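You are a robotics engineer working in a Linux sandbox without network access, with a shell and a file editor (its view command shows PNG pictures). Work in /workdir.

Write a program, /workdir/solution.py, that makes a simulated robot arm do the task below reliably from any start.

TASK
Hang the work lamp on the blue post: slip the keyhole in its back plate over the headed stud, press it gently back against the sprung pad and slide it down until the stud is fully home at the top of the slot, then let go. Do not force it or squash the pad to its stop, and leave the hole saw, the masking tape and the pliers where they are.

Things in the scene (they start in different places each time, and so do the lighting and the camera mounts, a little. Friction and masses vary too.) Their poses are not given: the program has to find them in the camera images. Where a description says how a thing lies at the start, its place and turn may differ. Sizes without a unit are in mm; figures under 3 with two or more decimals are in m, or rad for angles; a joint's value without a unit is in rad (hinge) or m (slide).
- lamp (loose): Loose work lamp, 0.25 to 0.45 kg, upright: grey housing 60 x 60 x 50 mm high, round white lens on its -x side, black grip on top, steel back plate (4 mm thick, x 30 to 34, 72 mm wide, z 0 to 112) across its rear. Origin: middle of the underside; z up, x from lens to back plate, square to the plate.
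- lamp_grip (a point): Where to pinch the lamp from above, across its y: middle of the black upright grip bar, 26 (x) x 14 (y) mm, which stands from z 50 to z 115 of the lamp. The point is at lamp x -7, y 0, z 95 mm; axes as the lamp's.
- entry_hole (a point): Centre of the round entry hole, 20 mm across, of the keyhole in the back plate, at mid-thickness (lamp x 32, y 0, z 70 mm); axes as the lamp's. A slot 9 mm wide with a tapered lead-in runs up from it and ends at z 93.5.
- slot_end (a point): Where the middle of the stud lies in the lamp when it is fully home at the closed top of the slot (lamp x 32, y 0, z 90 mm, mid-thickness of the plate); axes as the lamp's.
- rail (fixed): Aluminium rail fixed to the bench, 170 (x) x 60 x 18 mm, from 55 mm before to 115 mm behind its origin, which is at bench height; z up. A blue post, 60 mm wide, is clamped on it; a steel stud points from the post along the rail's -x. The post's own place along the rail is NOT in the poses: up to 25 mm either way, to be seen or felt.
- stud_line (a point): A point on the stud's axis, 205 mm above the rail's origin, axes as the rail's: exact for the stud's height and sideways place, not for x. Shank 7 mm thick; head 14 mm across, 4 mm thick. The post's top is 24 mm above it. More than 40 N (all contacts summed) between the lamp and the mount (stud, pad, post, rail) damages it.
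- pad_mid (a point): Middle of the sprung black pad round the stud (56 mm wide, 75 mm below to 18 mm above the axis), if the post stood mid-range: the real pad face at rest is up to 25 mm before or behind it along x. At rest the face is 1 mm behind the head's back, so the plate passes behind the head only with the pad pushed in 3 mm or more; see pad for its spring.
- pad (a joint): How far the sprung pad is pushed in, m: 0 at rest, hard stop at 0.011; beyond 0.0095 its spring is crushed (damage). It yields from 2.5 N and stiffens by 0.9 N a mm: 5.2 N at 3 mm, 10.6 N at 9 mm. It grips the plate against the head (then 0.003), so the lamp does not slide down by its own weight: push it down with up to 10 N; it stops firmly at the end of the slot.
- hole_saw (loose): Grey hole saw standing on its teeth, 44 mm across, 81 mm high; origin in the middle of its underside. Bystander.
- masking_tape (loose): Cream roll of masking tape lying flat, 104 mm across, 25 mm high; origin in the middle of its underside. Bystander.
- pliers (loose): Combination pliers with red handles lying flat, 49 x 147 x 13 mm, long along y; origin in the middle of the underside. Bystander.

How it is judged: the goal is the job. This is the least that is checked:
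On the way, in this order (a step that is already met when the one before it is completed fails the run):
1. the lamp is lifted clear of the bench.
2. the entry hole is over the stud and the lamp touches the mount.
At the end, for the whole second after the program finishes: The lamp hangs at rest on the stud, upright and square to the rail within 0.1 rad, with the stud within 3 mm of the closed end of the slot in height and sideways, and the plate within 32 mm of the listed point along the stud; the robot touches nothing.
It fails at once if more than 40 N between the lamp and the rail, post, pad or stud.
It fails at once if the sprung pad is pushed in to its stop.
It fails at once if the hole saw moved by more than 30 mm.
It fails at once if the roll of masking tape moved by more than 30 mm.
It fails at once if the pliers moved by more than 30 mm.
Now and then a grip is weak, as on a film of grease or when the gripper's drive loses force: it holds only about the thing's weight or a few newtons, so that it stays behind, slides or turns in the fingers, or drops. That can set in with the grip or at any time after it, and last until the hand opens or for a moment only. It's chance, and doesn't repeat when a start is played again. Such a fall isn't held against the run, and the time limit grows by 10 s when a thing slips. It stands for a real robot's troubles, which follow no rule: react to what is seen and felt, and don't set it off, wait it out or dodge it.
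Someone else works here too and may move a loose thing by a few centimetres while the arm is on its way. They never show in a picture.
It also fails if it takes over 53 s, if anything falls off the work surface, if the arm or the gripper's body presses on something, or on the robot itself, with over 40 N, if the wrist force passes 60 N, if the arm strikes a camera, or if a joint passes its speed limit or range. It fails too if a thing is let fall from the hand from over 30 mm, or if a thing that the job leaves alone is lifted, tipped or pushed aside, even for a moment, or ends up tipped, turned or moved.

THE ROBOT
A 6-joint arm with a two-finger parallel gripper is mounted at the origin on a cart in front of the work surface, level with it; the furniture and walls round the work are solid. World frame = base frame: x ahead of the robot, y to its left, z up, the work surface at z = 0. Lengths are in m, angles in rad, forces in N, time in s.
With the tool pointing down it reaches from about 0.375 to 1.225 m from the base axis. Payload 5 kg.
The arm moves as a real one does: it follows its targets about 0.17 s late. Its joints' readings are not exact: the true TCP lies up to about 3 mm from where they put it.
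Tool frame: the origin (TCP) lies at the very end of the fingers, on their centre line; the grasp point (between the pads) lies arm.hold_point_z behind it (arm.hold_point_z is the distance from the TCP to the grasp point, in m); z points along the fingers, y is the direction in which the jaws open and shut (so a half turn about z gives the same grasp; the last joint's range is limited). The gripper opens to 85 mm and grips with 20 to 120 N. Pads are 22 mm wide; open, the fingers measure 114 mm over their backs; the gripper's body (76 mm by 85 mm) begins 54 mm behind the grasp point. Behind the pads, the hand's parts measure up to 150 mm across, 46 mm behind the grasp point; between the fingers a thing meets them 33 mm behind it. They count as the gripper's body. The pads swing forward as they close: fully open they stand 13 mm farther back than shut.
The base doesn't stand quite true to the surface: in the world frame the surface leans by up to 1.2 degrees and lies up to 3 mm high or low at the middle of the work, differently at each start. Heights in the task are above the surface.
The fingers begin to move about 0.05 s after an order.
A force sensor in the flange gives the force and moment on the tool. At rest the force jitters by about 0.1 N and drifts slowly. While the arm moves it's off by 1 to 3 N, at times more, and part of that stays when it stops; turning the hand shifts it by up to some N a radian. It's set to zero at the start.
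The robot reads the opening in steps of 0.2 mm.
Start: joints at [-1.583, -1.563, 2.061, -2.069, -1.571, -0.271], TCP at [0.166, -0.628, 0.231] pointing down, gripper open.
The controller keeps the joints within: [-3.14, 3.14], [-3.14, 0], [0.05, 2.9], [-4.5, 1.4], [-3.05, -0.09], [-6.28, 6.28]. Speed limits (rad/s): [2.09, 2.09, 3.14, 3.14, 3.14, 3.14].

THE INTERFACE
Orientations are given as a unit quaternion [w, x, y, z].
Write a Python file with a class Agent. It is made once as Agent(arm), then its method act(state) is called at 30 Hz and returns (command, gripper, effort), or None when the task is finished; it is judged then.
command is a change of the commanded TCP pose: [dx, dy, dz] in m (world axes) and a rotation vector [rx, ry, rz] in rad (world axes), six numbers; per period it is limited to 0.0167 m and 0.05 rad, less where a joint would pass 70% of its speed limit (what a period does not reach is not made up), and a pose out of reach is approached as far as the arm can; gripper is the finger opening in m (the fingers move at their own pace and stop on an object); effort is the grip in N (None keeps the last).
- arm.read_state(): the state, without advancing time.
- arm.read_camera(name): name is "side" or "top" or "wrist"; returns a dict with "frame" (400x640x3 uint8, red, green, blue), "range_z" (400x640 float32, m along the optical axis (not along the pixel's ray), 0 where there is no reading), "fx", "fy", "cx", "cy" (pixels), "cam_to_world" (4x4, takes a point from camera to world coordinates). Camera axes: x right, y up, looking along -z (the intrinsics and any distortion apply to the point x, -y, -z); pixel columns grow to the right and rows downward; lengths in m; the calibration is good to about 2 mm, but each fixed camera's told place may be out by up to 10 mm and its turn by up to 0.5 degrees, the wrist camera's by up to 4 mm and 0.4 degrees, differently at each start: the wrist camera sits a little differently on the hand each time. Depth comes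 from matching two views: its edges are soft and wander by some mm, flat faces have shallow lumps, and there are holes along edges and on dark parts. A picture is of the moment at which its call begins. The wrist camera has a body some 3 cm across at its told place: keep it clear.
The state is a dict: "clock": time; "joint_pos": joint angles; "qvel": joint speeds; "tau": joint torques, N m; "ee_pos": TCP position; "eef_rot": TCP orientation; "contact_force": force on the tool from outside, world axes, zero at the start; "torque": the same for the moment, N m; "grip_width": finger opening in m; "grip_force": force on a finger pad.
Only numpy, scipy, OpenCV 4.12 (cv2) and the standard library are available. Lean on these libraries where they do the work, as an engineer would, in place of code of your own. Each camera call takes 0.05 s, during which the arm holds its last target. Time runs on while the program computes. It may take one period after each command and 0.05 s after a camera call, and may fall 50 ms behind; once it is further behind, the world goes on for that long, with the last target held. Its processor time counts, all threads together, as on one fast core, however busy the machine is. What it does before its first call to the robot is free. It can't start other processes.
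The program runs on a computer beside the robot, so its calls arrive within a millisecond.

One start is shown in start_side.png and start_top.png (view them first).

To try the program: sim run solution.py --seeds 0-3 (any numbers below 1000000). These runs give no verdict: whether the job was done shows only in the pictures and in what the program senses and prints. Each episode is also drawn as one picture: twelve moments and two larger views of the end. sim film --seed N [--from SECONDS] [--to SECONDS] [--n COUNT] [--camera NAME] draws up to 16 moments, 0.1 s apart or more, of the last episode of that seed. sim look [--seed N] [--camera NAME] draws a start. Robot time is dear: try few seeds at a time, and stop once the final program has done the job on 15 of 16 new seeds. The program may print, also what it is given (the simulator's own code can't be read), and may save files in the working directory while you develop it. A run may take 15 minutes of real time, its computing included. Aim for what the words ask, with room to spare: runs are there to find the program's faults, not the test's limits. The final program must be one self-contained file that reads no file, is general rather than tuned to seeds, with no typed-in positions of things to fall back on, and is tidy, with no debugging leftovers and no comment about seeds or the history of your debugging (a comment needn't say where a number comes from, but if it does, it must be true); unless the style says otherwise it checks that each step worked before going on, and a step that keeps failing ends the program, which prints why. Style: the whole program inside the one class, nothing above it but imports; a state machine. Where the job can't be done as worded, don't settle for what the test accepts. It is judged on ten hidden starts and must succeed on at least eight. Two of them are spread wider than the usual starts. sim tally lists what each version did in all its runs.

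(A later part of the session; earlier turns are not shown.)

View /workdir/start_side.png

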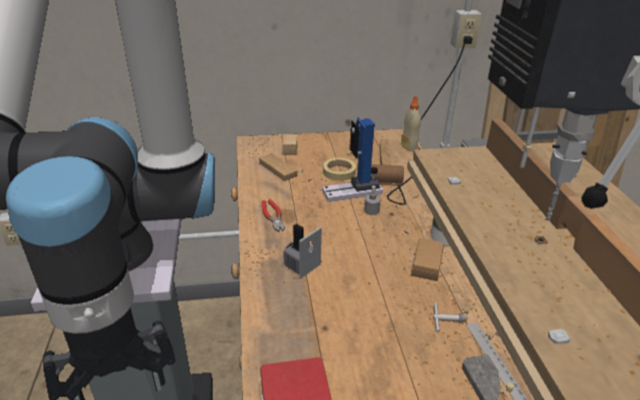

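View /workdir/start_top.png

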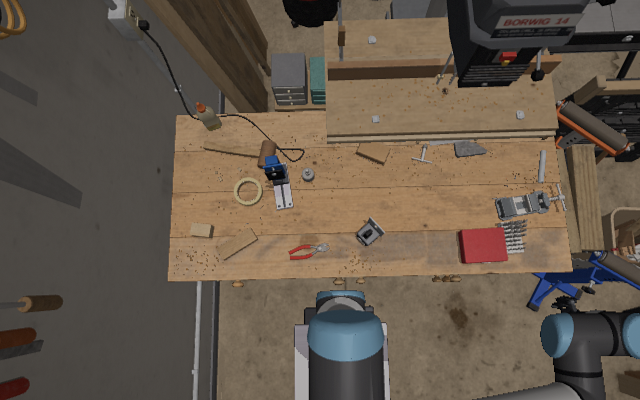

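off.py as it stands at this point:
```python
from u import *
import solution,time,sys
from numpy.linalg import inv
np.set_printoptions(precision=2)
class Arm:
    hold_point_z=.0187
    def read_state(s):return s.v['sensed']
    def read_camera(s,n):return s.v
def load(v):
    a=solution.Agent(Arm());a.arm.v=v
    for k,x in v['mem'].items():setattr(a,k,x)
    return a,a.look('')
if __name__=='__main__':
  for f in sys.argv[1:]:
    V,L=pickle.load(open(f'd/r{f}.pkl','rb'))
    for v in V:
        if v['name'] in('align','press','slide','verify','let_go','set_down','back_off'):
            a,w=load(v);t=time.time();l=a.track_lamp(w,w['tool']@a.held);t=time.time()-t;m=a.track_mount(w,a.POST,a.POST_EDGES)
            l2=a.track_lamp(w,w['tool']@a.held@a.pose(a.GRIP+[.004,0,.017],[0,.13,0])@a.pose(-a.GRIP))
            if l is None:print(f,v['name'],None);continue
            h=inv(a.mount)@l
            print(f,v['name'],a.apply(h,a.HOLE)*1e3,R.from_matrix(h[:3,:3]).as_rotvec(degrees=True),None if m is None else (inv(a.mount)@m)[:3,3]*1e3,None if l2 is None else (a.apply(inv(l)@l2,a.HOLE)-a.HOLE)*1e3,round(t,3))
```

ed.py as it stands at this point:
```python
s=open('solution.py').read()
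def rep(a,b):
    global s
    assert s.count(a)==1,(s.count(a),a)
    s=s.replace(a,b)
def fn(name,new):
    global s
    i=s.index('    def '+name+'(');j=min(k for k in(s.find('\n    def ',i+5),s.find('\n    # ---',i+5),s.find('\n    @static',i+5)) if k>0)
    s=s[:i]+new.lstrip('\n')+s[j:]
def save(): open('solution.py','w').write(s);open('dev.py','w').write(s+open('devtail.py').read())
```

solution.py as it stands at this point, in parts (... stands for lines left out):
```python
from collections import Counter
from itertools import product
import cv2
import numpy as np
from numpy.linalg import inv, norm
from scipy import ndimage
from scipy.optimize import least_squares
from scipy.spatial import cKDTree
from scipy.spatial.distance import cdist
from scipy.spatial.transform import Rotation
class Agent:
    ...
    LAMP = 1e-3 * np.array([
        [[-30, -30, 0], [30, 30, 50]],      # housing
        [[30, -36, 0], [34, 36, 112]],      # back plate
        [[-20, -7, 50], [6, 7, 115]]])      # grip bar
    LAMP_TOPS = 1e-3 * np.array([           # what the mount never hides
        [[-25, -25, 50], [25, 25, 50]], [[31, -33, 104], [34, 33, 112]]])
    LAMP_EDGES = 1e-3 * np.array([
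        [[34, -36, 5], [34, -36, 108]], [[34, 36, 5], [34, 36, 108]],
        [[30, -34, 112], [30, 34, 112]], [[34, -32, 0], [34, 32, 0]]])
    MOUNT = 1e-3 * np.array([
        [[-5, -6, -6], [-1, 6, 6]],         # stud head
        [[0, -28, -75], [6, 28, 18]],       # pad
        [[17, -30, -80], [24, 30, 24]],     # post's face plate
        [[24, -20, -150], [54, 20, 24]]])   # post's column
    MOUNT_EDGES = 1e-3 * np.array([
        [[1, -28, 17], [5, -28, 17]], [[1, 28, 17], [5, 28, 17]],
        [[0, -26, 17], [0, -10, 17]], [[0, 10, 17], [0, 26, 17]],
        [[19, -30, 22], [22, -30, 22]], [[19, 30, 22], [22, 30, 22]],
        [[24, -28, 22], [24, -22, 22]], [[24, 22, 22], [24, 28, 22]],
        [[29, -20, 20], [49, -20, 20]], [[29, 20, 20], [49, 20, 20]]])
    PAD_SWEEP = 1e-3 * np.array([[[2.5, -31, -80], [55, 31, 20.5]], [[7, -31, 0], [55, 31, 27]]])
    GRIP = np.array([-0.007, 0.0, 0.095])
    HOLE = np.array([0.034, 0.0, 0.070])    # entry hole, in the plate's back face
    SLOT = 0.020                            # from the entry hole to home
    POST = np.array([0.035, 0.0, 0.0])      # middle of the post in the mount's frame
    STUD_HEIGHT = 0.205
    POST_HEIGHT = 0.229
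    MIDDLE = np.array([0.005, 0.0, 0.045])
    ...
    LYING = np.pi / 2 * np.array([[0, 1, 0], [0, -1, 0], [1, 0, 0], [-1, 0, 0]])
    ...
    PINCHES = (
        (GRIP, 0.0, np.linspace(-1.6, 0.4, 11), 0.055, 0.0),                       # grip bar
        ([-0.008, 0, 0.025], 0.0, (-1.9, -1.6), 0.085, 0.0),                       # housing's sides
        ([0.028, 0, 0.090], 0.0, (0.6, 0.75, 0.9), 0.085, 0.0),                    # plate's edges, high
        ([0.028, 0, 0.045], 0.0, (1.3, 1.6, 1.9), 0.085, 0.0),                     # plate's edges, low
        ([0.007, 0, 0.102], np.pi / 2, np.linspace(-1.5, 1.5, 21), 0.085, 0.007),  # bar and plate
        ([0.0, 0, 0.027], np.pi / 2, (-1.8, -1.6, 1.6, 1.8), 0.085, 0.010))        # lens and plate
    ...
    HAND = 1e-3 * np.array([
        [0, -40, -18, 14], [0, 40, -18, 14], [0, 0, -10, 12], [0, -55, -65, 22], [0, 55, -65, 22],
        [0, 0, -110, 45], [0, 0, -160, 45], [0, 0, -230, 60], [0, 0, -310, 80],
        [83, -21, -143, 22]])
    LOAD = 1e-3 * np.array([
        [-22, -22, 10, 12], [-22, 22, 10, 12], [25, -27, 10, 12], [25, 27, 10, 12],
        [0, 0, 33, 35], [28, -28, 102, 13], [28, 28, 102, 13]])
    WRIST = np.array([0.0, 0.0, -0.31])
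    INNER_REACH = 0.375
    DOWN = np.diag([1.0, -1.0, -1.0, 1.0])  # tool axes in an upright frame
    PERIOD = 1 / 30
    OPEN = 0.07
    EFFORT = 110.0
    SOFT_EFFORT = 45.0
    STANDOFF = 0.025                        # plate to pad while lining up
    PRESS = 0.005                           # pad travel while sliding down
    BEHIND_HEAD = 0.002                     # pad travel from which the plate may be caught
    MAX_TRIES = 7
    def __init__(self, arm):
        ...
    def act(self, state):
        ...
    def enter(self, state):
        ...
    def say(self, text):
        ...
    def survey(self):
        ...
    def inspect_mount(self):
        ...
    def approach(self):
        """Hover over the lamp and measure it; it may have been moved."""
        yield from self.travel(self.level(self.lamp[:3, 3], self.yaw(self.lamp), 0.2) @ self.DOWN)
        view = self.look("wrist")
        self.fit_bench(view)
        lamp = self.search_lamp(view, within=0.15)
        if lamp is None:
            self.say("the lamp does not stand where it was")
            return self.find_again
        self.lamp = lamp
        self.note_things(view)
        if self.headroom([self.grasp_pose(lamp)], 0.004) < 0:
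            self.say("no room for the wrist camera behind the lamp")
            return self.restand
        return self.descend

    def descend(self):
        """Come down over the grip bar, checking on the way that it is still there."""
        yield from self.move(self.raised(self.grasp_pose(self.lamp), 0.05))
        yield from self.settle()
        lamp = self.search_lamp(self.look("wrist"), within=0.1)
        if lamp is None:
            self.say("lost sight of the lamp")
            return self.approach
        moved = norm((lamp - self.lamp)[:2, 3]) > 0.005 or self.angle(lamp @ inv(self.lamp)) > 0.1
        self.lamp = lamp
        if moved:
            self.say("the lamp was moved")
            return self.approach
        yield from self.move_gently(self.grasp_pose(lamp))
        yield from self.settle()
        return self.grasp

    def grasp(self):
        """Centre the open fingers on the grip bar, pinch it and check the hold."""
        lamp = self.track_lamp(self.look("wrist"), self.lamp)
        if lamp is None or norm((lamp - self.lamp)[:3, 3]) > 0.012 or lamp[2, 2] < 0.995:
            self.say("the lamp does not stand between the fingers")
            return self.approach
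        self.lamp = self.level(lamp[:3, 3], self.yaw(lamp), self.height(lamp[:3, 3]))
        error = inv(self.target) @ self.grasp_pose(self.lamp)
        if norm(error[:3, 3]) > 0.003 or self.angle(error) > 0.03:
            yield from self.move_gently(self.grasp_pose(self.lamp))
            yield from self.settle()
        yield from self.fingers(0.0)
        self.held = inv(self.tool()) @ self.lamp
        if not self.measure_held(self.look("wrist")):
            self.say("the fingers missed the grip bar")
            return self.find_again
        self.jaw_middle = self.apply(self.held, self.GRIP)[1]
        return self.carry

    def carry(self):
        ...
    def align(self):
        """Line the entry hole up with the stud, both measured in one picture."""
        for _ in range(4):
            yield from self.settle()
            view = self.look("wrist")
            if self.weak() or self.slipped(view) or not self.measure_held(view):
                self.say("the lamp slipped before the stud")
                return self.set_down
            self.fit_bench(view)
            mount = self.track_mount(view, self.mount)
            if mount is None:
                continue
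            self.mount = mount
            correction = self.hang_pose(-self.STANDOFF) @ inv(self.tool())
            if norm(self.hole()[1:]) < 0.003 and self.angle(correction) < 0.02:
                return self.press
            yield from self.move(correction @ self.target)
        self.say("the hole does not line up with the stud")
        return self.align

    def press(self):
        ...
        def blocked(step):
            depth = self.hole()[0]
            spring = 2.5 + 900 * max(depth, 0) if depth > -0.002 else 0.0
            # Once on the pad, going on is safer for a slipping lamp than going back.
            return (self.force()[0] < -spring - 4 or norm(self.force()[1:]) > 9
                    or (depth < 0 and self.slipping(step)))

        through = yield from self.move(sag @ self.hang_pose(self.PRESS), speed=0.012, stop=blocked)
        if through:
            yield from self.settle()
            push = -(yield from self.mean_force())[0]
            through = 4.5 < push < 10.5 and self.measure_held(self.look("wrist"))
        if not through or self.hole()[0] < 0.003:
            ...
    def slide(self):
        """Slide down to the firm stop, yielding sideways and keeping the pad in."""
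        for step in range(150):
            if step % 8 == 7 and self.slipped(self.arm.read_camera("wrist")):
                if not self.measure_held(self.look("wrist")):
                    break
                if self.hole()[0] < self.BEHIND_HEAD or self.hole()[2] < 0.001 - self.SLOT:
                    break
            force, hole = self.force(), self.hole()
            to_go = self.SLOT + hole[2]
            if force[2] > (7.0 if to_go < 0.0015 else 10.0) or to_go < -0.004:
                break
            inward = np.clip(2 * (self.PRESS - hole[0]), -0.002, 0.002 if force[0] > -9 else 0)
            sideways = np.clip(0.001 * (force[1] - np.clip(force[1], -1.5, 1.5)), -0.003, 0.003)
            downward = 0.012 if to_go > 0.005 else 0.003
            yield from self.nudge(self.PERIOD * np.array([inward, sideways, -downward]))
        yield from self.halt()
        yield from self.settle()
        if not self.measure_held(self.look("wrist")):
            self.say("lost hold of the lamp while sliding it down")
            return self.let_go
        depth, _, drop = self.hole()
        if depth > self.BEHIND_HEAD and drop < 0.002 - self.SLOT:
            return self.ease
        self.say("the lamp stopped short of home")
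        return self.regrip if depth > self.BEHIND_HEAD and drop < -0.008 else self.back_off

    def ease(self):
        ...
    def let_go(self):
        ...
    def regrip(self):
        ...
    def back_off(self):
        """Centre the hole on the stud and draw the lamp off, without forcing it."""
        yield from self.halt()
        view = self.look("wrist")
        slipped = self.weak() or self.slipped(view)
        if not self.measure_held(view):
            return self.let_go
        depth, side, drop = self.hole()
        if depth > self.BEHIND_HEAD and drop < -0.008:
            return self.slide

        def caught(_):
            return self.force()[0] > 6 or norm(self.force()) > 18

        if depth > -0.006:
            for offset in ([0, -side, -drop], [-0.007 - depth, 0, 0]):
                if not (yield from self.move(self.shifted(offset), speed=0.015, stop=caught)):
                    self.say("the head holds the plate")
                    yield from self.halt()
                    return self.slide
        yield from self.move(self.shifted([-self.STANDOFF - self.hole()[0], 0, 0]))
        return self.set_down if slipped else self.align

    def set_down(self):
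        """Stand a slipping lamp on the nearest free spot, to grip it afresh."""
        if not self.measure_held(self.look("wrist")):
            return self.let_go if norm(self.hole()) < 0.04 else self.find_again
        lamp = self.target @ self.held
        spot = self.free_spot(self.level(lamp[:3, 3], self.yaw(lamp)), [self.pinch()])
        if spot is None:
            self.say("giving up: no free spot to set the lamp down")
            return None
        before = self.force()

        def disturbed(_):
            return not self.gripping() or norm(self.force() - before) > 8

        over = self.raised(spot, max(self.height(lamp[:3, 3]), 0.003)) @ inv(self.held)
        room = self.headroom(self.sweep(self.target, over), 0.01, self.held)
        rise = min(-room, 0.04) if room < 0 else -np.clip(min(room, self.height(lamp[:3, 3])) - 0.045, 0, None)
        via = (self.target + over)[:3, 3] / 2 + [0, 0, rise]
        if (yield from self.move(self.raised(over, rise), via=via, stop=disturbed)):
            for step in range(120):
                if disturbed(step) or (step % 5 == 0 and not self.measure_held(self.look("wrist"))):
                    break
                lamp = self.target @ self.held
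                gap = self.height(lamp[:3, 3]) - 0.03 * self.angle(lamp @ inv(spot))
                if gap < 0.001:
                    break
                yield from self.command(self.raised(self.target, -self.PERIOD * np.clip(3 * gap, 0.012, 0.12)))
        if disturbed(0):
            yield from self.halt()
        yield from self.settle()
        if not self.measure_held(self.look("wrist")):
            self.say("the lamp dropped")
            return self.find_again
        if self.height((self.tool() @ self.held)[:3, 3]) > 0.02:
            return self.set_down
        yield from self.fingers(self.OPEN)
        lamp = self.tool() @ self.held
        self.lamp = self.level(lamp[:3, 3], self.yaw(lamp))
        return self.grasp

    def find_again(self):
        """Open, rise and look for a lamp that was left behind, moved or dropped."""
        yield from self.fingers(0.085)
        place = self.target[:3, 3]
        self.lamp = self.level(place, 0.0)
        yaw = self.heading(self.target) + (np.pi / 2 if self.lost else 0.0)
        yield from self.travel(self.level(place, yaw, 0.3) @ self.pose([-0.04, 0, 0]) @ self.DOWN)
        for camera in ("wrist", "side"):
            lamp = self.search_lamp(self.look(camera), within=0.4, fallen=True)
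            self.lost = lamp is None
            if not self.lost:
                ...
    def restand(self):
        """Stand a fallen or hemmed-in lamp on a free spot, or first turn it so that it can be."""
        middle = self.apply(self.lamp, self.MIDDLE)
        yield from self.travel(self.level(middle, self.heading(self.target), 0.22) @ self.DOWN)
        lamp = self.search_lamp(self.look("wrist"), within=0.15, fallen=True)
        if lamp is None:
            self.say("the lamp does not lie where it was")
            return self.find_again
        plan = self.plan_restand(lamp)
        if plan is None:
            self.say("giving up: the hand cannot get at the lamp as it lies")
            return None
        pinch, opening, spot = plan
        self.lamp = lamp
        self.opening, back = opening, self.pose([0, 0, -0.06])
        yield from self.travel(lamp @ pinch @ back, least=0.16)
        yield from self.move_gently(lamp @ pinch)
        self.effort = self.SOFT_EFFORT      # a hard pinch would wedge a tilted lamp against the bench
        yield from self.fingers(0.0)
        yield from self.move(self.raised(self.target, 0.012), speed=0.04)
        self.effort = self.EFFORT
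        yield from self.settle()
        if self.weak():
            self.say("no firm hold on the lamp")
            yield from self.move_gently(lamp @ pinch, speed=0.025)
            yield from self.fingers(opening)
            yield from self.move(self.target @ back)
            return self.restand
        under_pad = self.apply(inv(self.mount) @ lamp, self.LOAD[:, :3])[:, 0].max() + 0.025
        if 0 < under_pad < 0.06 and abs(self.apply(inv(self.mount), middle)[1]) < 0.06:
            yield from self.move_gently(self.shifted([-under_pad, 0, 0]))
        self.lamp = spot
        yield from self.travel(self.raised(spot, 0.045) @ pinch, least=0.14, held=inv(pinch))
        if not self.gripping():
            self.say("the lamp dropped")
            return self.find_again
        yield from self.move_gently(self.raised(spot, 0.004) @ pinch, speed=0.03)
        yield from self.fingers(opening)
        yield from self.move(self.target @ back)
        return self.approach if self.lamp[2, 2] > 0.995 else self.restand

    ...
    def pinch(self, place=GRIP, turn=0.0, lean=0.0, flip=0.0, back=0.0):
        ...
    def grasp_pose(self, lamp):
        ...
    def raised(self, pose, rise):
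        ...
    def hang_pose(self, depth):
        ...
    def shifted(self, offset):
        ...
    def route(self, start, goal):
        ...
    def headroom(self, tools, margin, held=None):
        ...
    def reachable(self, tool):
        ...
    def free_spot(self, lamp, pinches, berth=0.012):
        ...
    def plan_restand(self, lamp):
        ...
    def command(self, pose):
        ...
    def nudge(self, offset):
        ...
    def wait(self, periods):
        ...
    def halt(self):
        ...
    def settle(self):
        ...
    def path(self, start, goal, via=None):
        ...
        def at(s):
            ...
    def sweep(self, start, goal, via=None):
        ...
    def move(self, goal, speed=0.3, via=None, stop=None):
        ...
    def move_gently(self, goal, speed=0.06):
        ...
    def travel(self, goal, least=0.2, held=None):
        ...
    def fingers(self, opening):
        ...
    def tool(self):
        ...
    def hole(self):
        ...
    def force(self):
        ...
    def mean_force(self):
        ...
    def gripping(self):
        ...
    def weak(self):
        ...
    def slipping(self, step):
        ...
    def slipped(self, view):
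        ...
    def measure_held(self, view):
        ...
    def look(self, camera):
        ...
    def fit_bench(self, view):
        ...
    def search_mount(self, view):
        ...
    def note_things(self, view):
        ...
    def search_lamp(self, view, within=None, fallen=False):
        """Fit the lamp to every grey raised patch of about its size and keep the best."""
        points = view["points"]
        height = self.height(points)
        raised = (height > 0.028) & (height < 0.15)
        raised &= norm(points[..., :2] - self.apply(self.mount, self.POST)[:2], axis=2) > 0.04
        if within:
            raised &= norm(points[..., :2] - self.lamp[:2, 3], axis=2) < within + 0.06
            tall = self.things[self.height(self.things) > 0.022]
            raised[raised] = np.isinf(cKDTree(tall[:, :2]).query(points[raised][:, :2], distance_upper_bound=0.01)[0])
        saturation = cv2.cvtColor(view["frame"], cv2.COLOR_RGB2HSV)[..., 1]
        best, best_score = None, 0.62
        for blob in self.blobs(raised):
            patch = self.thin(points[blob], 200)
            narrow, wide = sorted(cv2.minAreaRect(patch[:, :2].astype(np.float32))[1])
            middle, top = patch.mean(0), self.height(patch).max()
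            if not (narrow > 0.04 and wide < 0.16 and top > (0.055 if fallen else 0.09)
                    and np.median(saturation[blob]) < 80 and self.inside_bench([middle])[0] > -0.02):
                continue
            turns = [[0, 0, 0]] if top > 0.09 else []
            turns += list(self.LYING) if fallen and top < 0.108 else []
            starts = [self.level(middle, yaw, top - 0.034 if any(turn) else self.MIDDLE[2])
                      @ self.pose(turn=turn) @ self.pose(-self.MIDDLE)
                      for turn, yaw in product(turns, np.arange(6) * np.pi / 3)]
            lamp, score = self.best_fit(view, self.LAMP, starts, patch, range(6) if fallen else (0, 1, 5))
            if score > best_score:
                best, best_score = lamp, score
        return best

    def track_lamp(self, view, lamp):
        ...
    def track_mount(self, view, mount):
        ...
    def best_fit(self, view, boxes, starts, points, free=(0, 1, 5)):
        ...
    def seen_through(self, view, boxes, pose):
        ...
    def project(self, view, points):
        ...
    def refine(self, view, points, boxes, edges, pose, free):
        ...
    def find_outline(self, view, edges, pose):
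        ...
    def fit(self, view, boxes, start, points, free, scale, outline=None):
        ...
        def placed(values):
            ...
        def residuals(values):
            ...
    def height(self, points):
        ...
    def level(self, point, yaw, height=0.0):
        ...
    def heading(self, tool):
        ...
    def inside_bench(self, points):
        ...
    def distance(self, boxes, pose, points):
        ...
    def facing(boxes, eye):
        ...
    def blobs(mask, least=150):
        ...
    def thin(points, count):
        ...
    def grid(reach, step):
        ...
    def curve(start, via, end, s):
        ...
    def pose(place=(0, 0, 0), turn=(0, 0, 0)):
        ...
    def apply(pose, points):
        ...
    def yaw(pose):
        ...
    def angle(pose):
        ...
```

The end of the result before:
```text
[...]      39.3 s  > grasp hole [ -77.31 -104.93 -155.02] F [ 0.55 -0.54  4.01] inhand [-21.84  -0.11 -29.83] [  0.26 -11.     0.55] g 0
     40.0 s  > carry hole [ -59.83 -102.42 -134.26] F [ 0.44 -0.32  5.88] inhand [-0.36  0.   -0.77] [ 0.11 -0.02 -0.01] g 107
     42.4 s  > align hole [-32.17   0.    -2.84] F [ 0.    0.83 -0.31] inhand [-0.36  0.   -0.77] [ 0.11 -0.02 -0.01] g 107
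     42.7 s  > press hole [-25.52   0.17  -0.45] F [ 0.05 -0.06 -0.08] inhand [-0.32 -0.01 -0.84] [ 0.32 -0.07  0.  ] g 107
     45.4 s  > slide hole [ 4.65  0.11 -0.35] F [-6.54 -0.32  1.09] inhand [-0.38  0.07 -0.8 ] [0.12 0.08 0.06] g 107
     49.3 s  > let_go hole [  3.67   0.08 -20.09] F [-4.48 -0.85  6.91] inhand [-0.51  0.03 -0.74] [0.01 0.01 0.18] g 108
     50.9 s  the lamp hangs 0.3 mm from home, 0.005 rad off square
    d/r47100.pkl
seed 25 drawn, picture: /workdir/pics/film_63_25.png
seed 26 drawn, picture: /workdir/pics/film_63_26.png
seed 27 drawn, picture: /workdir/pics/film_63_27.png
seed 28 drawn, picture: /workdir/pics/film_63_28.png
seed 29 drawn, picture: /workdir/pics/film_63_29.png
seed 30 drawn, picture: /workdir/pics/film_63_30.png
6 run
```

```bash
cd /workdir; python3 - <<'E'
from off import *
im=[]
for f,sel in(('71678',lambda v:v['name']=='find_again' and v['t']<17),('47100',lambda v:31<v['t']<39)):
  V,L=pickle.load(open(f'd/r{f}.pkl','rb'))
  for v in [v for v in V if sel(v)][:3]:
    a,w=load(v);o=a.best_fit
    def bf(*x):r=o(*x);print('  ',r[0][:3,3]*1e3,r[0][2,:3],a.yaw(r[0]),r[1]);return r
    a.best_fit=bf;print(v['t'],v['name']);a.search_lamp(w,.4,f=='71678');im.append(v['frame'][...,::-1])
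cv2.imwrite('m.png',np.vstack([np.hstack(im[i:i+3]) for i in range(0,6,3)]))
E
```

View /workdir/m.png

```text
13.6083 find_again
13.6583 find_again
16.0083 find_again
33.525 approach
   [459.81 -27.18  -0.97] [ 0.02 -0.01  1.  ] 0.2084001591908885 0.912
35.675 descend
   [454.7  -24.54  -0.62] [ 0.01 -0.01  1.  ] 0.20856565316926362 0.9093333333333333
36.7917 approach
   [455.35 -25.05  -0.61] [ 0.01 -0.01  1.  ] 0.20586103237936423 0.8893333333333333
```

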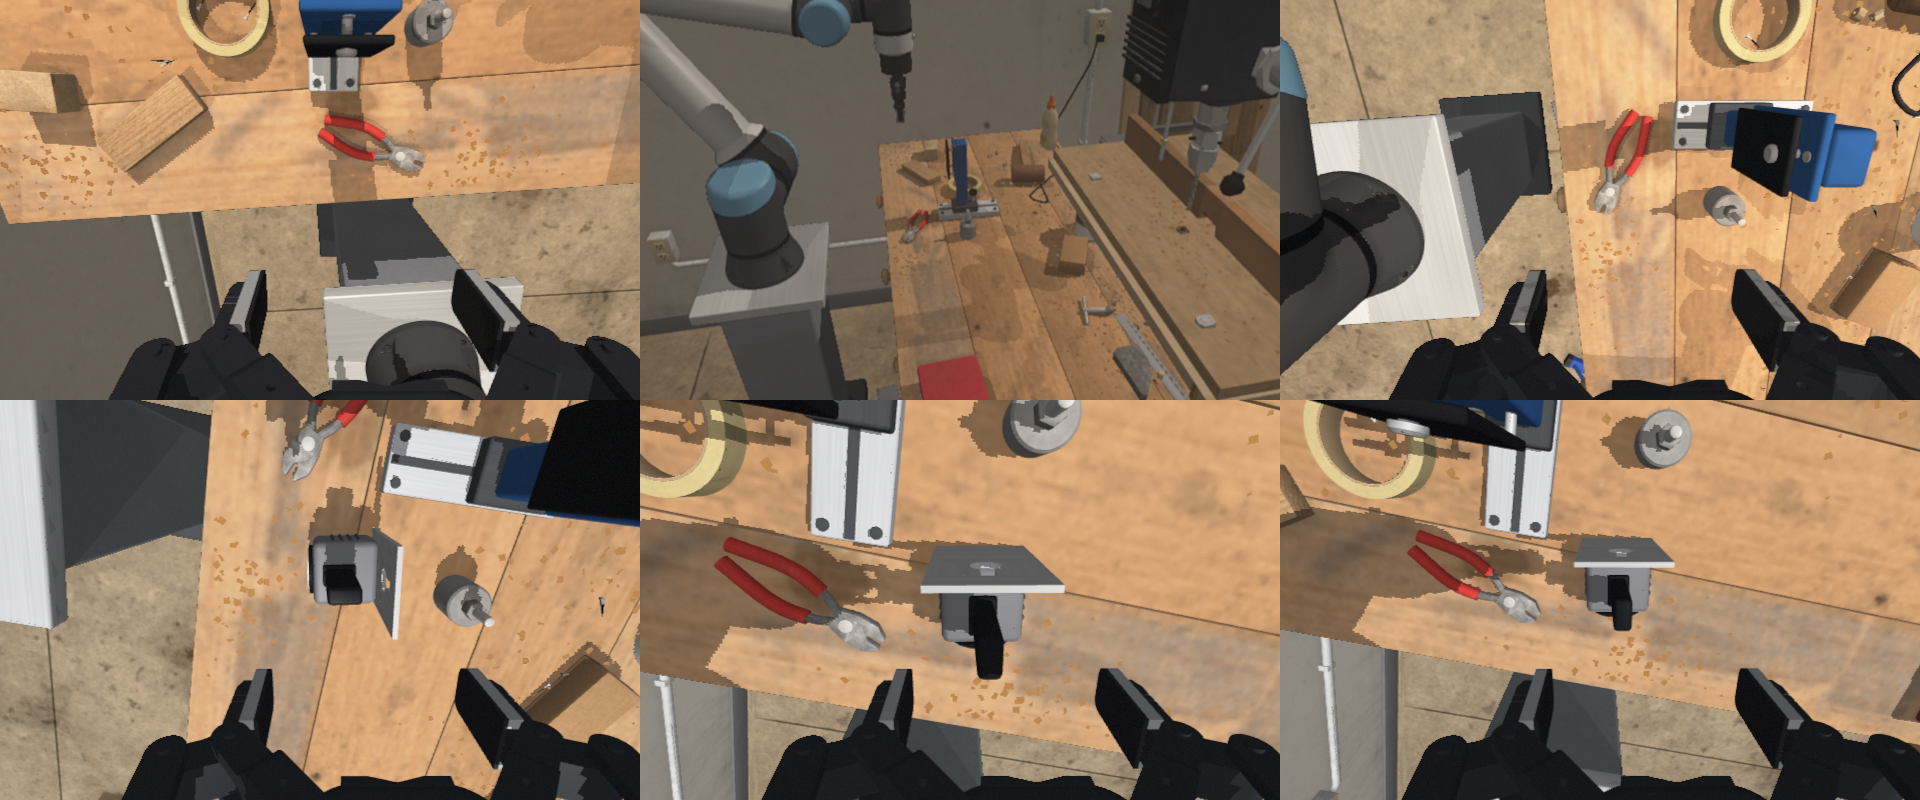

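```bash
cd /workdir; python3 - <<'E'
from off import *
V,L=pickle.load(open('d/r47100.pkl','rb'))
v=[v for v in V if v['name']=='restand'][0];a,w=load(v);a.target=w['tool'];l=a.search_lamp(w,.15,True);p=a.plan_restand(l);print(l,p[0],p[2],a.yaw(p[2]),sep='\n')
print([(round(s['clock'],1),round(s['grip_width']*1e3),round(s['grip_force'])) for s in L if 23<s['clock']<31][::8])
from ed import *
import ed
fn('set_down','''
    def set_down(self):
        """Stand a slipping lamp on the nearest free spot, to grip it afresh."""
        seen = self.measure_held(self.look("wrist"))
        if not self.gripping():
            return self.let_go if norm(self.hole()) < 0.04 else self.find_again
        lamp = self.target @ self.held
        height = self.height(lamp[:3, 3])
        spot = self.free_spot(self.level(lamp[:3, 3], self.yaw(lamp)), [self.pinch()])
        if spot is None:
            self.say("giving up: no free spot to set the lamp down")
            return None
        before = self.force()

        def disturbed(_=None):
            return not self.gripping() or norm(self.force() - before) > 8

        over = self.raised(spot, max(height, 0.003)) @ inv(self.held)
        room = self.headroom(self.sweep(self.target, over), 0.01, self.held)
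        rise = min(-room, 0.04) if room < 0 else min(0.045 - min(room, height), 0)
        via = (self.target + over)[:3, 3] / 2 + [0, 0, rise]
        if (yield from self.move(self.raised(over, rise), via=via, stop=disturbed)):
            for step in range(200):
                if step % 5 == 0:
                    seen = self.measure_held(self.look("wrist"))
                lamp = self.target @ self.held
                gap = self.height(lamp[:3, 3]) - 0.03 * self.angle(lamp @ inv(spot))
                if gap < 0.001 or disturbed():
                    break
                # Unseen, the lamp may hang as low as the end of its grip bar allows.
                speed = np.clip(3 * (gap if seen else gap - 0.035), 0.012, 0.12)
                yield from self.command(self.raised(self.target, -self.PERIOD * speed))
        if disturbed():
            yield from self.halt()
        yield from self.settle()
        seen = self.measure_held(self.look("wrist"))
        if not self.gripping():
            self.say("the lamp dropped")
            return self.find_again
        lamp = self.tool() @ self.held
        if self.height(lamp[:3, 3]) > (0.01 if seen else 0.04):
            return self.set_down
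        yield from self.fingers(self.OPEN)
        self.lamp = self.level(lamp[:3, 3], self.yaw(lamp))
        return self.grasp
''')
rep('''        if not self.measure_held(view):
            return self.let_go
''','''        self.measure_held(view)
        if not self.gripping():
            return self.let_go
''')
rep('''        if not self.measure_held(self.look("wrist")):
            self.say("lost hold''','''        self.measure_held(self.look("wrist"))
        if not self.gripping():
            self.say("lost hold''')
rep('''            return self.restand
        return self.descend''','''            return self.restand
        return self.descend if self.angle(self.grasp_pose(lamp) @ inv(self.target)) < 0.4 else self.approach''')
rep("moved = norm((lamp - self.lamp)[:2, 3]) > 0.005","moved = norm((lamp - self.lamp)[:2, 3]) > 0.007")
rep("for turn, yaw in product(turns, np.arange(6) * np.pi / 3)]","for turn, yaw in product(turns, yaws)]")
rep("        best, best_score = None, 0.62\n","        yaws = np.linspace(0, 2 * np.pi, 6 if fallen else 10, endpoint=False) + (self.yaw(self.lamp) if within else 0)\n        best, best_score = None, 0.62\n")
save()
E
sed -n 1,480p solution.py
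```

```text
[[-0.19 -0.98 -0.02  0.5 ]
 [ 0.98 -0.19  0.01  0.08]
 [-0.01 -0.02  1.    0.02]
 [ 0.    0.    0.    1.  ]]
[[-0.   -1.    0.    0.01]
 [-1.    0.    0.    0.  ]
 [ 0.    0.   -1.    0.09]
 [ 0.    0.    0.    1.  ]]
[[-0.19 -0.98 -0.02  0.45]
 [ 0.98 -0.19  0.01 -0.03]
 [-0.01 -0.02  1.   -0.  ]
 [ 0.    0.    0.    1.  ]]
1.7618110961440665
[(23.0, 85, 0), (23.3, 61, 0), (23.6, 20, 0), (23.8, 13, 48), (24.1, 13, 48), (24.4, 12, 109), (24.6, 12, 109), (24.9, 12, 109), (25.2, 12, 109), (25.4, 12, 109), (25.7, 12, 108), (26.0, 12, 109), (26.2, 12, 108), (26.5, 12, 108), (26.8, 12, 108), (27.0, 12, 109), (27.3, 12, 108), (27.6, 12, 108), (27.8, 12, 108), (28.1, 12, 108), (28.4, 12, 108), (28.6, 12, 108), (28.9, 12, 108), (29.2, 12, 108), (29.4, 12, 108), (29.7, 12, 108), (30.0, 33, 0), (30.2, 72, 0), (30.5, 85, 0), (30.8, 85, 0)]
from collections import Counter
from itertools import product

import cv2
import numpy as np
from numpy.linalg import inv, norm
from scipy import ndimage
from scipy.optimize import least_squares
from scipy.spatial import cKDTree
from scipy.spatial.distance import cdist
from scipy.spatial.transform import Rotation


class Agent:
    """Hangs the work lamp on the post's stud.

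    A state machine: each state is a generator that yields one arm command per
    period and returns the next state (None ends the program).

    Poses are 4x4 matrices. The mount's frame lies on the stud's axis in the
    face of the pad at rest, with the rail's axes.
    """

    # Shapes: boxes (low corner, high corner) and outline edges (end, end).
    LAMP = 1e-3 * np.array([
        [[-30, -30, 0], [30, 30, 50]],      # housing
        [[30, -36, 0], [34, 36, 112]],      # back plate
        [[-20, -7, 50], [6, 7, 115]]])      # grip bar
    LAMP_TOPS = 1e-3 * np.array([           # what the mount never hides
        [[-25, -25, 50], [25, 25, 50]], [[31, -33, 104], [34, 33, 112]]])
    LAMP_EDGES = 1e-3 * np.array([
        [[34, -36, 5], [34, -36, 108]], [[34, 36, 5], [34, 36, 108]],
        [[30, -34, 112], [30, 34, 112]], [[34, -32, 0], [34, 32, 0]]])
    MOUNT = 1e-3 * np.array([
        [[-5, -6, -6], [-1, 6, 6]],         # stud head
        [[0, -28, -75], [6, 28, 18]],       # pad
        [[17, -30, -80], [24, 30, 24]],     # post's face plate
        [[24, -20, -150], [54, 20, 24]]])   # post's column
    MOUNT_EDGES = 1e-3 * np.array([
        [[1, -28, 17], [5, -28, 17]], [[1, 28, 17], [5, 28, 17]],
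        [[0, -26, 17], [0, -10, 17]], [[0, 10, 17], [0, 26, 17]],
        [[19, -30, 22], [22, -30, 22]], [[19, 30, 22], [22, 30, 22]],
        [[24, -28, 22], [24, -22, 22]], [[24, 22, 22], [24, 28, 22]],
        [[29, -20, 20], [49, -20, 20]], [[29, 20, 20], [49, 20, 20]]])
    PAD_SWEEP = 1e-3 * np.array([[[2.5, -31, -80], [55, 31, 20.5]], [[7, -31, 0], [55, 31, 27]]])

    GRIP = np.array([-0.007, 0.0, 0.095])
    HOLE = np.array([0.034, 0.0, 0.070])    # entry hole, in the plate's back face
    SLOT = 0.020                            # from the entry hole to home
    POST = np.array([0.035, 0.0, 0.0])      # middle of the post in the mount's frame
    STUD_HEIGHT = 0.205
    POST_HEIGHT = 0.229
    MIDDLE = np.array([0.005, 0.0, 0.045])
    # Turns that lay the lamp on its plate, its lens and either side.
    LYING = np.pi / 2 * np.array([[0, 1, 0], [0, -1, 0], [1, 0, 0], [-1, 0, 0]])
    # Ways to pinch it: place, turn of the jaws about its z, leans about the
    # jaws' axis, opening, and how far the hand stays back.
    PINCHES = (
        (GRIP, 0.0, np.linspace(-1.6, 0.4, 11), 0.055, 0.0),                       # grip bar
        ([-0.008, 0, 0.025], 0.0, (-1.9, -1.6), 0.085, 0.0),                       # housing's sides
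        ([0.028, 0, 0.090], 0.0, (0.6, 0.75, 0.9), 0.085, 0.0),                    # plate's edges, high
        ([0.028, 0, 0.045], 0.0, (1.3, 1.6, 1.9), 0.085, 0.0),                     # plate's edges, low
        ([0.007, 0, 0.102], np.pi / 2, np.linspace(-1.5, 1.5, 21), 0.085, 0.007),  # bar and plate
        ([0.0, 0, 0.027], np.pi / 2, (-1.8, -1.6, 1.6, 1.8), 0.085, 0.010))        # lens and plate

    # Spheres (x, y, z, radius) round the hand and round the lamp, for clearance.
    HAND = 1e-3 * np.array([
        [0, -40, -18, 14], [0, 40, -18, 14], [0, 0, -10, 12], [0, -55, -65, 22], [0, 55, -65, 22],
        [0, 0, -110, 45], [0, 0, -160, 45], [0, 0, -230, 60], [0, 0, -310, 80],
        [83, -21, -143, 22]])
    LOAD = 1e-3 * np.array([
        [-22, -22, 10, 12], [-22, 22, 10, 12], [25, -27, 10, 12], [25, 27, 10, 12],
        [0, 0, 33, 35], [28, -28, 102, 13], [28, 28, 102, 13]])
    WRIST = np.array([0.0, 0.0, -0.31])
    INNER_REACH = 0.375
    DOWN = np.diag([1.0, -1.0, -1.0, 1.0])  # tool axes in an upright frame

    PERIOD = 1 / 30
    OPEN = 0.07
    EFFORT = 110.0
    SOFT_EFFORT = 45.0
    STANDOFF = 0.025                        # plate to pad while lining up
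    PRESS = 0.005                           # pad travel while sliding down
    BEHIND_HEAD = 0.002                     # pad travel from which the plate may be caught
    MAX_TRIES = 7

    def __init__(self, arm):
        self.arm = arm
        self.sensed = None
        self.target = None                  # commanded TCP pose
        self.opening = self.OPEN
        self.effort = self.EFFORT
        self.bench = np.zeros(3)            # z = a x + b y + c
        self.outline = None                 # the bench's edge
        self.things = np.empty((0, 3))      # tops of all but the lamp
        self.mount = None
        self.lamp = None
        self.lost = False
        self.held = None                    # the lamp in the tool frame
        self.jaw_middle = 0.0               # tool y at which the camera sees the jaws meet
        self.marks = None                   # its pixels and depths when held
        self.tare = np.zeros(3)
        self.tries = Counter()
        self.running = self.survey()

    def act(self, state):
        self.sensed = state
        if self.target is None:
            self.target = self.tool()
        while self.running is not None:
            try:
                return next(self.running), self.opening, self.effort
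            except StopIteration as finished:
                self.enter(finished.value)
        return None

    def enter(self, state):
        self.tries[state] += 1
        if self.tries[state] > self.MAX_TRIES:
            self.say(f"giving up: the step '{state.__name__}' keeps failing")
            state = None
        self.running = state() if state else None

    def say(self, text):
        print(f"{self.sensed['clock']:5.1f} s  {text}")

    # ------------------------------------------------------------ states

    def survey(self):
        """Find the bench, the post and the lamp roughly, with a fixed camera."""
        yield from self.wait(1)
        camera = "side" if self.tries[self.survey] > 3 else "top"
        view = self.look(camera)
        self.fit_bench(view)
        points = view["points"]
        height = self.height(points)
        flat = max(self.blobs(abs(height) < 0.008), key=np.sum)
        self.outline = cv2.convexHull(points[flat][:, :2].astype(np.float32))
        self.mount = self.search_mount(view)
        self.lamp = None if self.mount is None else self.search_lamp(view)
        if self.lamp is None:
            self.say(f"the {camera} camera does not show both the post and the lamp")
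            return self.survey
        self.note_things(view)
        return self.inspect_mount

    def inspect_mount(self):
        """Measure the post from close by and register the fixed camera's view to it."""
        yield from self.travel(self.mount @ self.pose([-0.05, 0, 0.08]) @ self.DOWN)
        view = self.look("wrist")
        mount_before, heights = self.mount, self.height(self.things)
        self.fit_bench(view)
        mount = self.search_mount(view)
        mount = None if mount is None else self.track_mount(view, mount)
        if mount is None:
            self.say("the wrist camera does not show the post")
            return self.inspect_mount
        self.mount = mount
        shift = self.apply(self.mount - mount_before, self.POST)
        self.things += shift
        self.things[:, 2] += heights - self.height(self.things)
        self.lamp = self.level(self.lamp[:3, 3] + shift, self.yaw(self.lamp))
        return self.inspect_mount if self.angle(mount @ inv(mount_before)) > 0.3 else self.approach

    def approach(self):
        """Hover over the lamp and measure it; it may have been moved."""
        yield from self.travel(self.level(self.lamp[:3, 3], self.yaw(self.lamp), 0.2) @ self.DOWN)
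        view = self.look("wrist")
        self.fit_bench(view)
        lamp = self.search_lamp(view, within=0.15)
        if lamp is None:
            self.say("the lamp does not stand where it was")
            return self.find_again
        self.lamp = lamp
        self.note_things(view)
        if self.headroom([self.grasp_pose(lamp)], 0.004) < 0:
            self.say("no room for the wrist camera behind the lamp")
            return self.restand
        return self.descend if self.angle(self.grasp_pose(lamp) @ inv(self.target)) < 0.4 else self.approach

    def descend(self):
        """Come down over the grip bar, checking on the way that it is still there."""
        yield from self.move(self.raised(self.grasp_pose(self.lamp), 0.05))
        yield from self.settle()
        lamp = self.search_lamp(self.look("wrist"), within=0.1)
        if lamp is None:
            self.say("lost sight of the lamp")
            return self.approach
        moved = norm((lamp - self.lamp)[:2, 3]) > 0.007 or self.angle(lamp @ inv(self.lamp)) > 0.1
        self.lamp = lamp
        if moved:
            self.say("the lamp was moved")
            return self.approach
        yield from self.move_gently(self.grasp_pose(lamp))
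        yield from self.settle()
        return self.grasp

    def grasp(self):
        """Centre the open fingers on the grip bar, pinch it and check the hold."""
        lamp = self.track_lamp(self.look("wrist"), self.lamp)
        if lamp is None or norm((lamp - self.lamp)[:3, 3]) > 0.012 or lamp[2, 2] < 0.995:
            self.say("the lamp does not stand between the fingers")
            return self.approach
        self.lamp = self.level(lamp[:3, 3], self.yaw(lamp), self.height(lamp[:3, 3]))
        error = inv(self.target) @ self.grasp_pose(self.lamp)
        if norm(error[:3, 3]) > 0.003 or self.angle(error) > 0.03:
            yield from self.move_gently(self.grasp_pose(self.lamp))
            yield from self.settle()
        yield from self.fingers(0.0)
        self.held = inv(self.tool()) @ self.lamp
        if not self.measure_held(self.look("wrist")):
            self.say("the fingers missed the grip bar")
            return self.find_again
        self.jaw_middle = self.apply(self.held, self.GRIP)[1]
        return self.carry

    def carry(self):
        """Carry the lamp low over the bench and raise it before the stud, watching for a slip."""
        standoff, before = self.hang_pose(-self.STANDOFF), self.hang_pose(-0.06)
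        start, end = self.raised(self.target, 0.02), self.raised(before, -0.09)
        via = self.route(start[:3, 3], end[:3, 3])
        rise = np.clip(-self.headroom(self.sweep(start, end, via), 0.018, self.held), 0, 0.11)
        legs = ((self.raised(start, rise), None), (self.raised(end, rise), via + [0, 0, rise]),
                (standoff, before[:3, 3]))
        for pose, bend in legs:
            if not (yield from self.move(pose, via=bend, stop=self.slipping)):
                self.say("the grip weakened or the lamp slipped on the way")
                return self.set_down
        return self.align

    def align(self):
        """Line the entry hole up with the stud, both measured in one picture."""
        for _ in range(4):
            yield from self.settle()
            view = self.look("wrist")
            if self.weak() or self.slipped(view) or not self.measure_held(view):
                self.say("the lamp slipped before the stud")
                return self.set_down
            self.fit_bench(view)
            mount = self.track_mount(view, self.mount)
            if mount is None:
                continue
            self.mount = mount
            correction = self.hang_pose(-self.STANDOFF) @ inv(self.tool())
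            if norm(self.hole()[1:]) < 0.003 and self.angle(correction) < 0.02:
                return self.press
            yield from self.move(correction @ self.target)
        self.say("the hole does not line up with the stud")
        return self.align

    def press(self):
        """Pass the hole over the head and push the pad in, by sight and feel."""
        sag = self.target @ inv(self.tool())
        if not (yield from self.move(sag @ self.hang_pose(-0.009), stop=self.slipping)):
            self.say("the lamp slipped before the stud")
            return self.back_off
        yield from self.settle()
        self.tare += yield from self.mean_force()

        def blocked(step):
            depth = self.hole()[0]
            spring = 2.5 + 900 * max(depth, 0) if depth > -0.002 else 0.0
            # Once on the pad, going on is safer for a slipping lamp than going back.
            return (self.force()[0] < -spring - 4 or norm(self.force()[1:]) > 9
                    or (depth < 0 and self.slipping(step)))

        through = yield from self.move(sag @ self.hang_pose(self.PRESS), speed=0.012, stop=blocked)
        if through:
            yield from self.settle()
            push = -(yield from self.mean_force())[0]
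            through = 4.5 < push < 10.5 and self.measure_held(self.look("wrist"))
        if not through or self.hole()[0] < 0.003:
            self.say("the plate did not get behind the head")
            return self.back_off
        return self.slide

    def slide(self):
        """Slide down to the firm stop, yielding sideways and keeping the pad in."""
        for step in range(150):
            if step % 8 == 7 and self.slipped(self.arm.read_camera("wrist")):
                if not self.measure_held(self.look("wrist")):
                    break
                if self.hole()[0] < self.BEHIND_HEAD or self.hole()[2] < 0.001 - self.SLOT:
                    break
            force, hole = self.force(), self.hole()
            to_go = self.SLOT + hole[2]
            if force[2] > (7.0 if to_go < 0.0015 else 10.0) or to_go < -0.004:
                break
            inward = np.clip(2 * (self.PRESS - hole[0]), -0.002, 0.002 if force[0] > -9 else 0)
            sideways = np.clip(0.001 * (force[1] - np.clip(force[1], -1.5, 1.5)), -0.003, 0.003)
            downward = 0.012 if to_go > 0.005 else 0.003
            yield from self.nudge(self.PERIOD * np.array([inward, sideways, -downward]))
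        yield from self.halt()
        yield from self.settle()
        self.measure_held(self.look("wrist"))
        if not self.gripping():
            self.say("lost hold of the lamp while sliding it down")
            return self.let_go
        depth, _, drop = self.hole()
        if depth > self.BEHIND_HEAD and drop < 0.002 - self.SLOT:
            return self.ease
        self.say("the lamp stopped short of home")
        return self.regrip if depth > self.BEHIND_HEAD and drop < -0.008 else self.back_off

    def ease(self):
        """Let the pad bring the plate back nearly to the head."""
        yield from self.move(self.shifted([min(0.0035 - self.hole()[0], 0), 0, 0]))
        yield from self.settle()
        return self.let_go

    def let_go(self):
        """Open, check that the lamp hangs at home by itself, and withdraw."""
        yield from self.fingers(self.OPEN)
        view = self.look("wrist")
        lamp = self.track_lamp(view, self.mount @ self.pose([0.003, 0, -self.SLOT] - self.HOLE))
        hung = None if lamp is None else inv(self.mount) @ lamp
        if hung is None or self.angle(hung) > 0.25 or (abs(self.apply(hung, self.HOLE)) > [0.008, 0.006, 0.025]).any():
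            self.say("the lamp did not stay on the stud")
            return self.find_again
        error = norm(self.apply(hung, self.HOLE + [0, 0, self.SLOT])[1:])
        if error > 0.002 or self.angle(hung) > 0.07:
            self.say("the lamp does not hang at home")
            self.held = inv(self.tool()) @ lamp
            return self.regrip
        yield from self.move(self.shifted([0, 0, 0.07]))
        yield from self.settle()
        self.say(f"the lamp hangs {1e3 * error:.1f} mm from home, {self.angle(hung):.3f} rad off square")
        return None

    # --------------------------------------------------- recovery states

    def regrip(self):
        """Take a fresh grip on the lamp while the stud holds it."""
        self.lamp = self.tool() @ self.held
        yield from self.fingers(0.03)
        yield from self.move(self.grasp_pose(self.lamp))
        yield from self.settle()
        self.tare += yield from self.mean_force()
        yield from self.fingers(0.0)
        self.held = inv(self.tool()) @ self.lamp
        if not self.measure_held(self.look("wrist")):
            self.say("the fingers missed the hanging lamp")
            return self.let_go
        return self.slide if self.hole()[0] > self.BEHIND_HEAD else self.back_off

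    def back_off(self):
        """Centre the hole on the stud and draw the lamp off, without forcing it."""
        yield from self.halt()
        view = self.look("wrist")
        slipped = self.weak() or self.slipped(view)
        self.measure_held(view)
        if not self.gripping():
            return self.let_go
        depth, side, drop = self.hole()
        if depth > self.BEHIND_HEAD and drop < -0.008:
            return self.slide

        def caught(_):
            return self.force()[0] > 6 or norm(self.force()) > 18

        if depth > -0.006:
            for offset in ([0, -side, -drop], [-0.007 - depth, 0, 0]):
                if not (yield from self.move(self.shifted(offset), speed=0.015, stop=caught)):
                    self.say("the head holds the plate")
                    yield from self.halt()
                    return self.slide
        yield from self.move(self.shifted([-self.STANDOFF - self.hole()[0], 0, 0]))
        return self.set_down if slipped else self.align

    def set_down(self):
        """Stand a slipping lamp on the nearest free spot, to grip it afresh."""
        seen = self.measure_held(self.look("wrist"))
        if not self.gripping():
            return self.let_go if norm(self.hole()) < 0.04 else self.find_again
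        lamp = self.target @ self.held
        height = self.height(lamp[:3, 3])
        spot = self.free_spot(self.level(lamp[:3, 3], self.yaw(lamp)), [self.pinch()])
        if spot is None:
            self.say("giving up: no free spot to set the lamp down")
            return None
        before = self.force()

        def disturbed(_=None):
            return not self.gripping() or norm(self.force() - before) > 8

        over = self.raised(spot, max(height, 0.003)) @ inv(self.held)
        room = self.headroom(self.sweep(self.target, over), 0.01, self.held)
        rise = min(-room, 0.04) if room < 0 else min(0.045 - min(room, height), 0)
        via = (self.target + over)[:3, 3] / 2 + [0, 0, rise]
        if (yield from self.move(self.raised(over, rise), via=via, stop=disturbed)):
            for step in range(200):
                if step % 5 == 0:
                    seen = self.measure_held(self.look("wrist"))
                lamp = self.target @ self.held
                gap = self.height(lamp[:3, 3]) - 0.03 * self.angle(lamp @ inv(spot))
                if gap < 0.001 or disturbed():
                    break
                # Unseen, the lamp may hang as low as the end of its grip bar allows.
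                speed = np.clip(3 * (gap if seen else gap - 0.035), 0.012, 0.12)
                yield from self.command(self.raised(self.target, -self.PERIOD * speed))
        if disturbed():
            yield from self.halt()
        yield from self.settle()
        seen = self.measure_held(self.look("wrist"))
        if not self.gripping():
            self.say("the lamp dropped")
            return self.find_again
        lamp = self.tool() @ self.held
        if self.height(lamp[:3, 3]) > (0.01 if seen else 0.04):
            return self.set_down
        yield from self.fingers(self.OPEN)
        self.lamp = self.level(lamp[:3, 3], self.yaw(lamp))
        return self.grasp

    def find_again(self):
        """Open, rise and look for a lamp that was left behind, moved or dropped."""
        yield from self.fingers(0.085)
        place = self.target[:3, 3]
        self.lamp = self.level(place, 0.0)
        yaw = self.heading(self.target) + (np.pi / 2 if self.lost else 0.0)
        yield from self.travel(self.level(place, yaw, 0.3) @ self.pose([-0.04, 0, 0]) @ self.DOWN)
        for camera in ("wrist", "side"):
            lamp = self.search_lamp(self.look(camera), within=0.4, fallen=True)
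            self.lost = lamp is None
            if not self.lost:
                self.lamp = lamp
                standing = lamp[2, 2] > 0.995 and self.height(lamp[:3, 3]) < 0.005
                return self.approach if standing else self.restand
        self.say("no camera shows the lamp")
        return self.find_again

    def restand(self):
        """Stand a fallen or hemmed-in lamp on a free spot, or first turn it so that it can be."""
        middle = self.apply(self.lamp, self.MIDDLE)
        yield from self.travel(self.level(middle, self.heading(self.target), 0.22) @ self.DOWN)
        lamp = self.search_lamp(self.look("wrist"), within=0.15, fallen=True)
        if lamp is None:
            self.say("the lamp does not lie where it was")
            return self.find_again
        plan = self.plan_restand(lamp)
        if plan is None:
            self.say("giving up: the hand cannot get at the lamp as it lies")
            return None
        pinch, opening, spot = plan
        self.lamp = lamp
        self.opening, back = opening, self.pose([0, 0, -0.06])
        yield from self.travel(lamp @ pinch @ back, least=0.16)
        yield from self.move_gently(lamp @ pinch)
        self.effort = self.SOFT_EFFORT      # a hard pinch would wedge a tilted lamp against the bench
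        yield from self.fingers(0.0)
        yield from self.move(self.raised(self.target, 0.012), speed=0.04)
        self.effort = self.EFFORT
        yield from self.settle()
        if self.weak():
            self.say("no firm hold on the lamp")
            yield from self.move_gently(lamp @ pinch, speed=0.025)
            yield from self.fingers(opening)
            yield from self.move(self.target @ back)
            return self.restand
        under_pad = self.apply(inv(self.mount) @ lamp, self.LOAD[:, :3])[:, 0].max() + 0.025
        if 0 < under_pad < 0.06 and abs(self.apply(inv(self.mount), middle)[1]) < 0.06:
            yield from self.move_gently(self.shifted([-under_pad, 0, 0]))
        self.lamp = spot
        yield from self.travel(self.raised(spot, 0.045) @ pinch, least=0.14, held=inv(pinch))
        if not self.gripping():
            self.say("the lamp dropped")
            return self.find_again
        yield from self.move_gently(self.raised(spot, 0.004) @ pinch, speed=0.03)
        yield from self.fingers(opening)
        yield from self.move(self.target @ back)
        return self.approach if self.lamp[2, 2] > 0.995 else self.restand

    # ---------------------------------------------------------- planning

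    def pinch(self, place=GRIP, turn=0.0, lean=0.0, flip=0.0, back=0.0):
        """A tool pose in the lamp's frame; by default on the grip bar, camera on the plate's side."""
        jaws = self.pose(place, [0, 0, turn]) @ self.pose(turn=[0, lean, 0]) @ self.pose(turn=[0, 0, flip])
        return jaws @ self.DOWN @ self.pose([0, -self.jaw_middle, self.arm.hold_point_z - back])

    def grasp_pose(self, lamp):
```

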